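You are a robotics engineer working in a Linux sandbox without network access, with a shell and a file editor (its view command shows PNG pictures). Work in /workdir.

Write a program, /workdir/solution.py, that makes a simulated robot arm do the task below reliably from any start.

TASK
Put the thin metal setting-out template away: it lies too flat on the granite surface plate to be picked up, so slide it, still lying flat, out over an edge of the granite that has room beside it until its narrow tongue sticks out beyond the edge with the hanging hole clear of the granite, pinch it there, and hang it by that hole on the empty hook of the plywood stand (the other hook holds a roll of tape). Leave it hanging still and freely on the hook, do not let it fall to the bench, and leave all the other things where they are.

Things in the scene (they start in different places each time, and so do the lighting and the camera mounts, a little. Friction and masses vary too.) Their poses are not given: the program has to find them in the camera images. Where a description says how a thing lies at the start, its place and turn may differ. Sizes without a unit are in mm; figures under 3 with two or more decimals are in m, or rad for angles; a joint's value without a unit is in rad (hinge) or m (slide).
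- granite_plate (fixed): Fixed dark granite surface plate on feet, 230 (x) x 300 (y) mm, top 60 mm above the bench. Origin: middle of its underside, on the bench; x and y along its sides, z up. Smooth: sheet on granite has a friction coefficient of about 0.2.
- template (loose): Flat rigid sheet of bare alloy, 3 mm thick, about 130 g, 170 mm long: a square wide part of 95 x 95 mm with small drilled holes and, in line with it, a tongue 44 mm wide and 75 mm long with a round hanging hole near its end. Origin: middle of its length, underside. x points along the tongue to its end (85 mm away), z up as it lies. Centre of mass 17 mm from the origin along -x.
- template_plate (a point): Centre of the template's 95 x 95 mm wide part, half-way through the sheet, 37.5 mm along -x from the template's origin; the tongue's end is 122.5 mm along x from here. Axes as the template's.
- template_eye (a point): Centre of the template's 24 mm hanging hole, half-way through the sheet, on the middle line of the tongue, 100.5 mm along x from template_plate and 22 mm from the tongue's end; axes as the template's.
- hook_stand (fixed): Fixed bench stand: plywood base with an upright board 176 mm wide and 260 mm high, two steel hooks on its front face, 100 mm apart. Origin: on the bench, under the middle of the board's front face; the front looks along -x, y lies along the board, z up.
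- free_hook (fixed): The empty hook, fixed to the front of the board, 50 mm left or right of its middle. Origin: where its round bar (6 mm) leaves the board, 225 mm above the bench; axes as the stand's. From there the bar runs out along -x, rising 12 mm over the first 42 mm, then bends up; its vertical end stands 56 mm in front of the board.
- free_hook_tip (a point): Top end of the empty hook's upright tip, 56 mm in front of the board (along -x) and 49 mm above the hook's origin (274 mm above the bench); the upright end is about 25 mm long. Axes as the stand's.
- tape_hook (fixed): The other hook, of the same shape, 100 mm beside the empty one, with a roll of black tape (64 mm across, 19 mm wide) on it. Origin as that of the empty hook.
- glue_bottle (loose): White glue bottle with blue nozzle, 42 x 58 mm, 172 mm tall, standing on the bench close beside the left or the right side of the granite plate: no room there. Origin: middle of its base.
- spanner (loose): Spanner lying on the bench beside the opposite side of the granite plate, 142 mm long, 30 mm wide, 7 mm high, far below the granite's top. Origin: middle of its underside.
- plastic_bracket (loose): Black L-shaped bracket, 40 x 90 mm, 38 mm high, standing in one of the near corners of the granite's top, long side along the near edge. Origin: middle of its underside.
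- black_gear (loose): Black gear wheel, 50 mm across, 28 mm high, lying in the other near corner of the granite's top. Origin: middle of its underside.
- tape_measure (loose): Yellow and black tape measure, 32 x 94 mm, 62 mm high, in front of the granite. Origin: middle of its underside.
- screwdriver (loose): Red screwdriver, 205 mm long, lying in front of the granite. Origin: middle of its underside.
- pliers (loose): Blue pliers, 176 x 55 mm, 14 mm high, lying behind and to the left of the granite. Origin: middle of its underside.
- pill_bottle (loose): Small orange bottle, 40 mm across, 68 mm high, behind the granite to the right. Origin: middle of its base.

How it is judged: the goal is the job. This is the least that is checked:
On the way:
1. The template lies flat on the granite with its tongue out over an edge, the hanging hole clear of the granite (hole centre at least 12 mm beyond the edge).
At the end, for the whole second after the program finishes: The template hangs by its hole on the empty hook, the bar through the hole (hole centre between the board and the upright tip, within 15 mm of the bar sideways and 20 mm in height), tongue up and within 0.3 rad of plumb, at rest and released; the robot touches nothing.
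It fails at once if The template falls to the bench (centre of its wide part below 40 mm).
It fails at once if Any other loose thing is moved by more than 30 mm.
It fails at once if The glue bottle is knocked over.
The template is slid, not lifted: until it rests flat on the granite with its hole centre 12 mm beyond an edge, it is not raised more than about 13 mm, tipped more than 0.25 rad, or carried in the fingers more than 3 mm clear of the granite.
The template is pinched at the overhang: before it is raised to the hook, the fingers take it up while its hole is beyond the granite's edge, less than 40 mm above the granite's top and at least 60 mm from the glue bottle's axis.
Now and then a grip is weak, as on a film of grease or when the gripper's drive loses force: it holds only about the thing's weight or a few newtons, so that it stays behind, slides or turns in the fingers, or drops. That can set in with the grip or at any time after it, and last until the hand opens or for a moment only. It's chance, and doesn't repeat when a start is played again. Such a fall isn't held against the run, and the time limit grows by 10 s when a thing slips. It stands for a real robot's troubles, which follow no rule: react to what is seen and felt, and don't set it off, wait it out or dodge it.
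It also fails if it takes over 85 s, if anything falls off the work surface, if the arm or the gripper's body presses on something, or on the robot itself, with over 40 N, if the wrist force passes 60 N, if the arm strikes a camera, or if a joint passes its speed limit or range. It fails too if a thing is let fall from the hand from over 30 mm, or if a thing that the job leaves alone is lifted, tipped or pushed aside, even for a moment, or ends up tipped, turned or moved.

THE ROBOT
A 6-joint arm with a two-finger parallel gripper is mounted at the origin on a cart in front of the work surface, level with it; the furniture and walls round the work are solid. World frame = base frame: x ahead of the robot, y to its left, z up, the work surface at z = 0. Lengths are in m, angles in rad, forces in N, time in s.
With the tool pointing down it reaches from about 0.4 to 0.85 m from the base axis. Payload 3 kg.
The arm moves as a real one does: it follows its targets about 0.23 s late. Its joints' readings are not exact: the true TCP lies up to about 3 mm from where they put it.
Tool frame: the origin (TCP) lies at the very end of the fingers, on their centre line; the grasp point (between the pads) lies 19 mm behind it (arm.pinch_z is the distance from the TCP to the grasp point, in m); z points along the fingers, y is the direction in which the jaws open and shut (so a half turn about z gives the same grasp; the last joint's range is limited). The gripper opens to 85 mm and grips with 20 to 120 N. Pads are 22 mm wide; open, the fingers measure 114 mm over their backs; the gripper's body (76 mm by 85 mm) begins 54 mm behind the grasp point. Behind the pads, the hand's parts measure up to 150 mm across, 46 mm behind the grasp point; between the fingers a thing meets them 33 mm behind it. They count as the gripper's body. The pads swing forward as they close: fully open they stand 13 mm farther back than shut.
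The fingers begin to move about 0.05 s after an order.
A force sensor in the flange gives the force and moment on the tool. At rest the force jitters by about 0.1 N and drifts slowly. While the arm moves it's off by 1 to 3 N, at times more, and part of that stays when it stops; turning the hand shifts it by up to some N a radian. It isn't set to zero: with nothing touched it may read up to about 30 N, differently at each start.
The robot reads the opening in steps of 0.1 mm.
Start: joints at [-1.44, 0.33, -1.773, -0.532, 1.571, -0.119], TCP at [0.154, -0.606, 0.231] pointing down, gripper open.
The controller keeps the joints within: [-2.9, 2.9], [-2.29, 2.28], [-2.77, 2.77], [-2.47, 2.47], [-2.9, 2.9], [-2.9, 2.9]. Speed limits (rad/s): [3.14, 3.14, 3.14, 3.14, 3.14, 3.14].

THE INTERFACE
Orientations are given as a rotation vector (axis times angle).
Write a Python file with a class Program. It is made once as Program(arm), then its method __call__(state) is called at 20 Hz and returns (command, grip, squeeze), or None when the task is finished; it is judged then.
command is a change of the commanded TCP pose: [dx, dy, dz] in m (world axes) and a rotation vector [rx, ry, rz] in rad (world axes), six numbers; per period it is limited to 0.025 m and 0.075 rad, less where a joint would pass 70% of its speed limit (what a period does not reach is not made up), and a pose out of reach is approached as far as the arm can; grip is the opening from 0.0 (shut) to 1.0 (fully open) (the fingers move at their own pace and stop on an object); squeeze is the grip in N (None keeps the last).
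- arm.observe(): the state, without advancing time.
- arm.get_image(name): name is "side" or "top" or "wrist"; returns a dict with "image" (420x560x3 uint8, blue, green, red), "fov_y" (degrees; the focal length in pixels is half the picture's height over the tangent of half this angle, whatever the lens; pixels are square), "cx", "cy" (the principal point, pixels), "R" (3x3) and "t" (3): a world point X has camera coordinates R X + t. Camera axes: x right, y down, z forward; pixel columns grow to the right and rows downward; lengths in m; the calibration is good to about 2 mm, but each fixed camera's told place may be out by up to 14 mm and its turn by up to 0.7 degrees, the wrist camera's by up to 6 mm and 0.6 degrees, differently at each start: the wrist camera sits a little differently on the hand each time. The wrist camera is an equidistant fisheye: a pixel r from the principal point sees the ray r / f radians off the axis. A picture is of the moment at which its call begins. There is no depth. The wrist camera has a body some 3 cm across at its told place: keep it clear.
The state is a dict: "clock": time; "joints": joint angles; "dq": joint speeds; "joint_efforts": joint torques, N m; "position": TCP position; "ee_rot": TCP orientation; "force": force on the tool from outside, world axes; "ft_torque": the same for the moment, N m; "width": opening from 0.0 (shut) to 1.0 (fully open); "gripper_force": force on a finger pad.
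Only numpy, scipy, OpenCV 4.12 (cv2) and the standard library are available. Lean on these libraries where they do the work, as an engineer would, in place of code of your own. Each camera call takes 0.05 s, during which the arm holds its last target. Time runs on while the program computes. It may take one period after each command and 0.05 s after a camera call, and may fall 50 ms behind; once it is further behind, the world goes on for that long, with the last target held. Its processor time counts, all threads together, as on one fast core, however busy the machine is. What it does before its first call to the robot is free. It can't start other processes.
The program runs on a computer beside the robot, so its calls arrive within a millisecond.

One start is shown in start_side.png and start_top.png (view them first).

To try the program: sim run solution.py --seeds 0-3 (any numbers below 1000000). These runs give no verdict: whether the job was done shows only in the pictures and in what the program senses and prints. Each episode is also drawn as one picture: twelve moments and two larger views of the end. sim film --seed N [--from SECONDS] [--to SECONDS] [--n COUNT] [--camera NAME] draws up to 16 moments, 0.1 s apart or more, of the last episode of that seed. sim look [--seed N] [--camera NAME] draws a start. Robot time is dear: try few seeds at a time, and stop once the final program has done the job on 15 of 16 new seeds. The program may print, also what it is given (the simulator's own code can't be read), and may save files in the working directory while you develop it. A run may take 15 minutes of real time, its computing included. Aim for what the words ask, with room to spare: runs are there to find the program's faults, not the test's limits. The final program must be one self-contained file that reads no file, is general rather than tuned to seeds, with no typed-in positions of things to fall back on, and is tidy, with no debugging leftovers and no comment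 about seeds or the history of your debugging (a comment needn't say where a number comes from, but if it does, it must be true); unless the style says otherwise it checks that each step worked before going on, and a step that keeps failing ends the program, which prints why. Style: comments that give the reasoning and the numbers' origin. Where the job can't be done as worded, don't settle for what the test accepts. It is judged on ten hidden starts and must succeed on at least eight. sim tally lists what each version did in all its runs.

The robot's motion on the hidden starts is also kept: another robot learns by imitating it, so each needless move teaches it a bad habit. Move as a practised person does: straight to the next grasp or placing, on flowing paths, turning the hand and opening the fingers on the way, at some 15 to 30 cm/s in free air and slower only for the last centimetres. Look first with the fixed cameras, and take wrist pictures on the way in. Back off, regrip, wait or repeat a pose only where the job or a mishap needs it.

View /workdir/start_side.png

View /workdir/start_top.png

```bash
cd /workdir; ls -la; sim --help; sim run --help; sim look --help; sim film --help; nproc; python3 -V
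```

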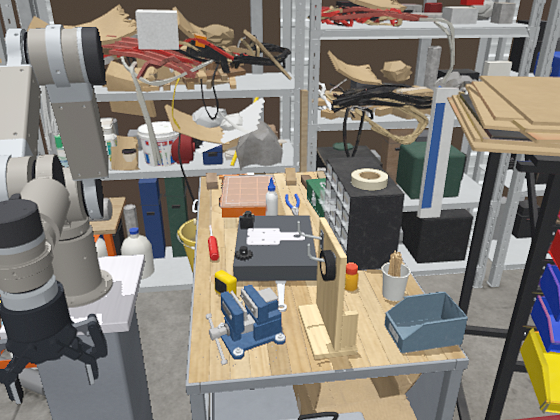

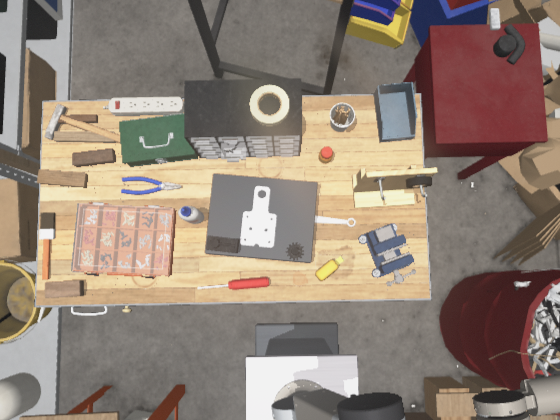

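```text
total 704
drwxr-xr-x  3 agent agent   4096 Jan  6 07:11 .
drwxr-xr-x 23 root  root    4096 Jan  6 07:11 ..
drwxr-xr-x  2 agent agent   4096 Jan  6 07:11 pics
-rw-r--r--  1 agent agent 389114 Jan  1  1970 start_side.png
-rw-r--r--  1 agent agent 318453 Jan  1  1970 start_top.png
usage: sim [-h] {run,look,film,tally} ...

positional arguments:
  {run,look,film,tally}

options:
  -h, --help            show this help message and exit
usage: sim run [-h] [--seeds SEEDS] [--film] program

positional arguments:
  program

options:
  -h, --help     show this help message and exit
  --seeds SEEDS
  --film
usage: sim look [-h] [--seed SEED] [--camera CAMERA]

options:
  -h, --help       show this help message and exit
  --seed SEED
  --camera CAMERA
usage: sim film [-h] [--seed SEED] [--from START] [--to STOP] [--n N]
                [--camera CAMERA]

options:
  -h, --help       show this help message and exit
  --seed SEED
  --from START
  --to STOP
  --n N
  --camera CAMERA
4
Python 3.13.15
```

```bash
cd /workdir; for s in 0 1 2 3; do sim look --seed $s; done; sim look --seed 0 --camera wrist; ls -la pics; sim tally
```

```text
picture: /workdir/pics/look_1.png
picture: /workdir/pics/look_2.png
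picture: /workdir/pics/look_3.png
picture: /workdir/pics/look_4.png
picture: /workdir/pics/look_5.png
total 1936
drwxr-xr-x 2 agent agent   4096 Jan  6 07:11 .
drwxr-xr-x 3 agent agent   4096 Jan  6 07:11 ..
-rw-r--r-- 1 agent agent 380472 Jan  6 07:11 look_1.png
-rw-r--r-- 1 agent agent 386546 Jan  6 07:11 look_2.png
-rw-r--r-- 1 agent agent 388626 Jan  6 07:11 look_3.png
-rw-r--r-- 1 agent agent 384757 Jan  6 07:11 look_4.png
-rw-r--r-- 1 agent agent 429809 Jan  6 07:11 look_5.png
no runs yet
```

View /workdir/pics/look_1.png

View /workdir/pics/look_5.png

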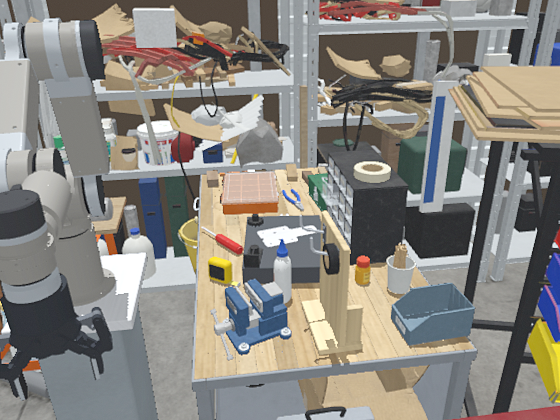

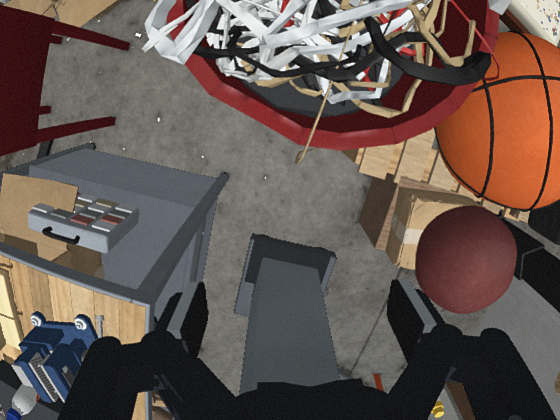

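```bash
cd /workdir; mkdir -p dev data; cat > dev/cap.py <<'E'
import numpy as np, pickle, os, time
class Program:
    def __init__(s, arm): s.arm=arm
    def __call__(s, st):
        d={n:s.arm.get_image(n) for n in ("top","side","wrist")}
        d['state']=st
        n=len([f for f in os.listdir('/workdir/data') if f.startswith('cap')])
        np.set_printoptions(precision=4,suppress=True)
        print(st, s.arm.pinch_z, [a for a in dir(s.arm) if a[0]!='_'])
        for k in ("top","side","wrist"):
            c=d[k]; print(k,{q:c[q] for q in c if q!='image'}, -np.array(c['R']).T@np.array(c['t']))
        pickle.dump(d,open('/workdir/data/cap_%d.pkl'%time.time_ns(),'wb'))
        return None
E
sim run dev/cap.py --seeds 0-1; ls data pics
```

```text
seed 0: ran (1.45 s)
  peaks (forces smoothed over 0.04 s; joint_speed as a share of its limit): {'wrist_N': 0.02, 'joint_speed': 0.0}
  printed:
    {'clock': 0.0, 'joints': array([-1.44  ,  0.3304, -1.7733, -0.5317,  1.5708, -0.119 ]), 'dq': array([ 0.0014, -0.0009, -0.0027, -0.0015, -0.0024, -0.0001]), 'joint_efforts': array([  0.0109, -37.4492,  22.9753,  -5.6523,   0.0004,   0.0053]), 'position': array([ 0.1545, -0.6054,  0.2307]), 'ee_rot': array([-2.4802,  1.9269,  0.0013]), 'force': array([  4.3104,   7.6537, -12.7796]), 'ft_torque': array([ 0.2655, -0.0234,  0.077 ]), 'gripper_force': 0.0, 'width': 0.9998126463700234} 0.0187 ['PlanningError', 'get_image', 'observe', 'pinch_z']
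    top {'fov_y': 44.28422058818397, 'cx': 282.65582334732574, 'cy': 212.85516908042888, 'R': array([[-0.003 , -1.    ,  0.0014],
           [-0.9913,  0.0028, -0.1318],
           [ 0.1318, -0.0017, -0.9913]]), 't': array([0.0748, 0.5776, 1.4157])} [0.3862 0.0756 1.4794]
    side {'fov_y': 47.29518910633251, 'cx': 278.18286232359316, 'cy': 205.22690591589864, 'R': array([[ 0.9914, -0.1284, -0.0268],
           [-0.0791, -0.4217, -0.9033],
           [ 0.1047,  0.8976, -0.4282]]), 't': array([-0.5193,  0.2201,  1.2824])} [ 0.398  -1.1249  0.7341]
    wrist {'fov_y': 64.25796849140828, 'cx': 281.5052395428922, 'cy': 208.88965259155748, 'R': array([[-0.9688, -0.2479,  0.0006],
           [-0.2341,  0.9157,  0.3267],
           [-0.0816,  0.3164, -0.9451]]), 't': array([0.0042, 0.5486, 0.5851])} [ 0.1802 -0.6864  0.3738]
seed 1: ran (1.45 s)
  peaks (forces smoothed over 0.04 s; joint_speed as a share of its limit): {'wrist_N': 0.02, 'joint_speed': 0.0}
  printed:
    {'clock': 0.0, 'joints': array([-1.44  ,  0.3304, -1.7733, -0.5317,  1.5708, -0.119 ]), 'dq': array([-0.0005,  0.0004, -0.0023, -0.0005,  0.0028,  0.0023]), 'joint_efforts': array([  0.0137, -37.4666,  22.9818,  -5.6503,   0.0151,   0.0123]), 'position': array([ 0.1545, -0.6054,  0.2307]), 'ee_rot': array([-2.4802,  1.9269,  0.0013]), 'force': array([ 0.9654, -7.7463, -3.3075]), 'ft_torque': array([0.0295, 0.0021, 0.0264]), 'gripper_force': 0.0, 'width': 0.9998126463700234} 0.0187 ['PlanningError', 'get_image', 'observe', 'pinch_z']
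    top {'fov_y': 44.28422058818397, 'cx': 282.65582334732574, 'cy': 212.85516908042888, 'R': array([[-0.0189, -0.9998, -0.0007],
           [-0.994 ,  0.0189, -0.1081],
           [ 0.1081, -0.0013, -0.9941]]), 't': array([0.0761, 0.5313, 1.4194])} [0.3761 0.0679 1.4685]
    side {'fov_y': 47.29518910633251, 'cx': 278.18286232359316, 'cy': 205.22690591589864, 'R': array([[ 0.9933, -0.1146, -0.0128],
           [-0.0642, -0.4574, -0.8869],
           [ 0.0958,  0.8818, -0.4617]]), 't': array([-0.5318,  0.1865,  1.2986])} [ 0.4158 -1.1208  0.7582]
    wrist {'fov_y': 64.25796849140828, 'cx': 281.5052395428922, 'cy': 208.88965259155748, 'R': array([[-0.9688, -0.2479,  0.0006],
           [-0.2341,  0.9157,  0.3267],
           [-0.0816,  0.3164, -0.9451]]), 't': array([0.0042, 0.5486, 0.5851])} [ 0.1802 -0.6864  0.3738]
2 run
data:
cap_1799219517907039770.pkl
cap_1799219518033853961.pkl

pics:
look_1.png
look_2.png
look_3.png
look_4.png
look_5.png
```

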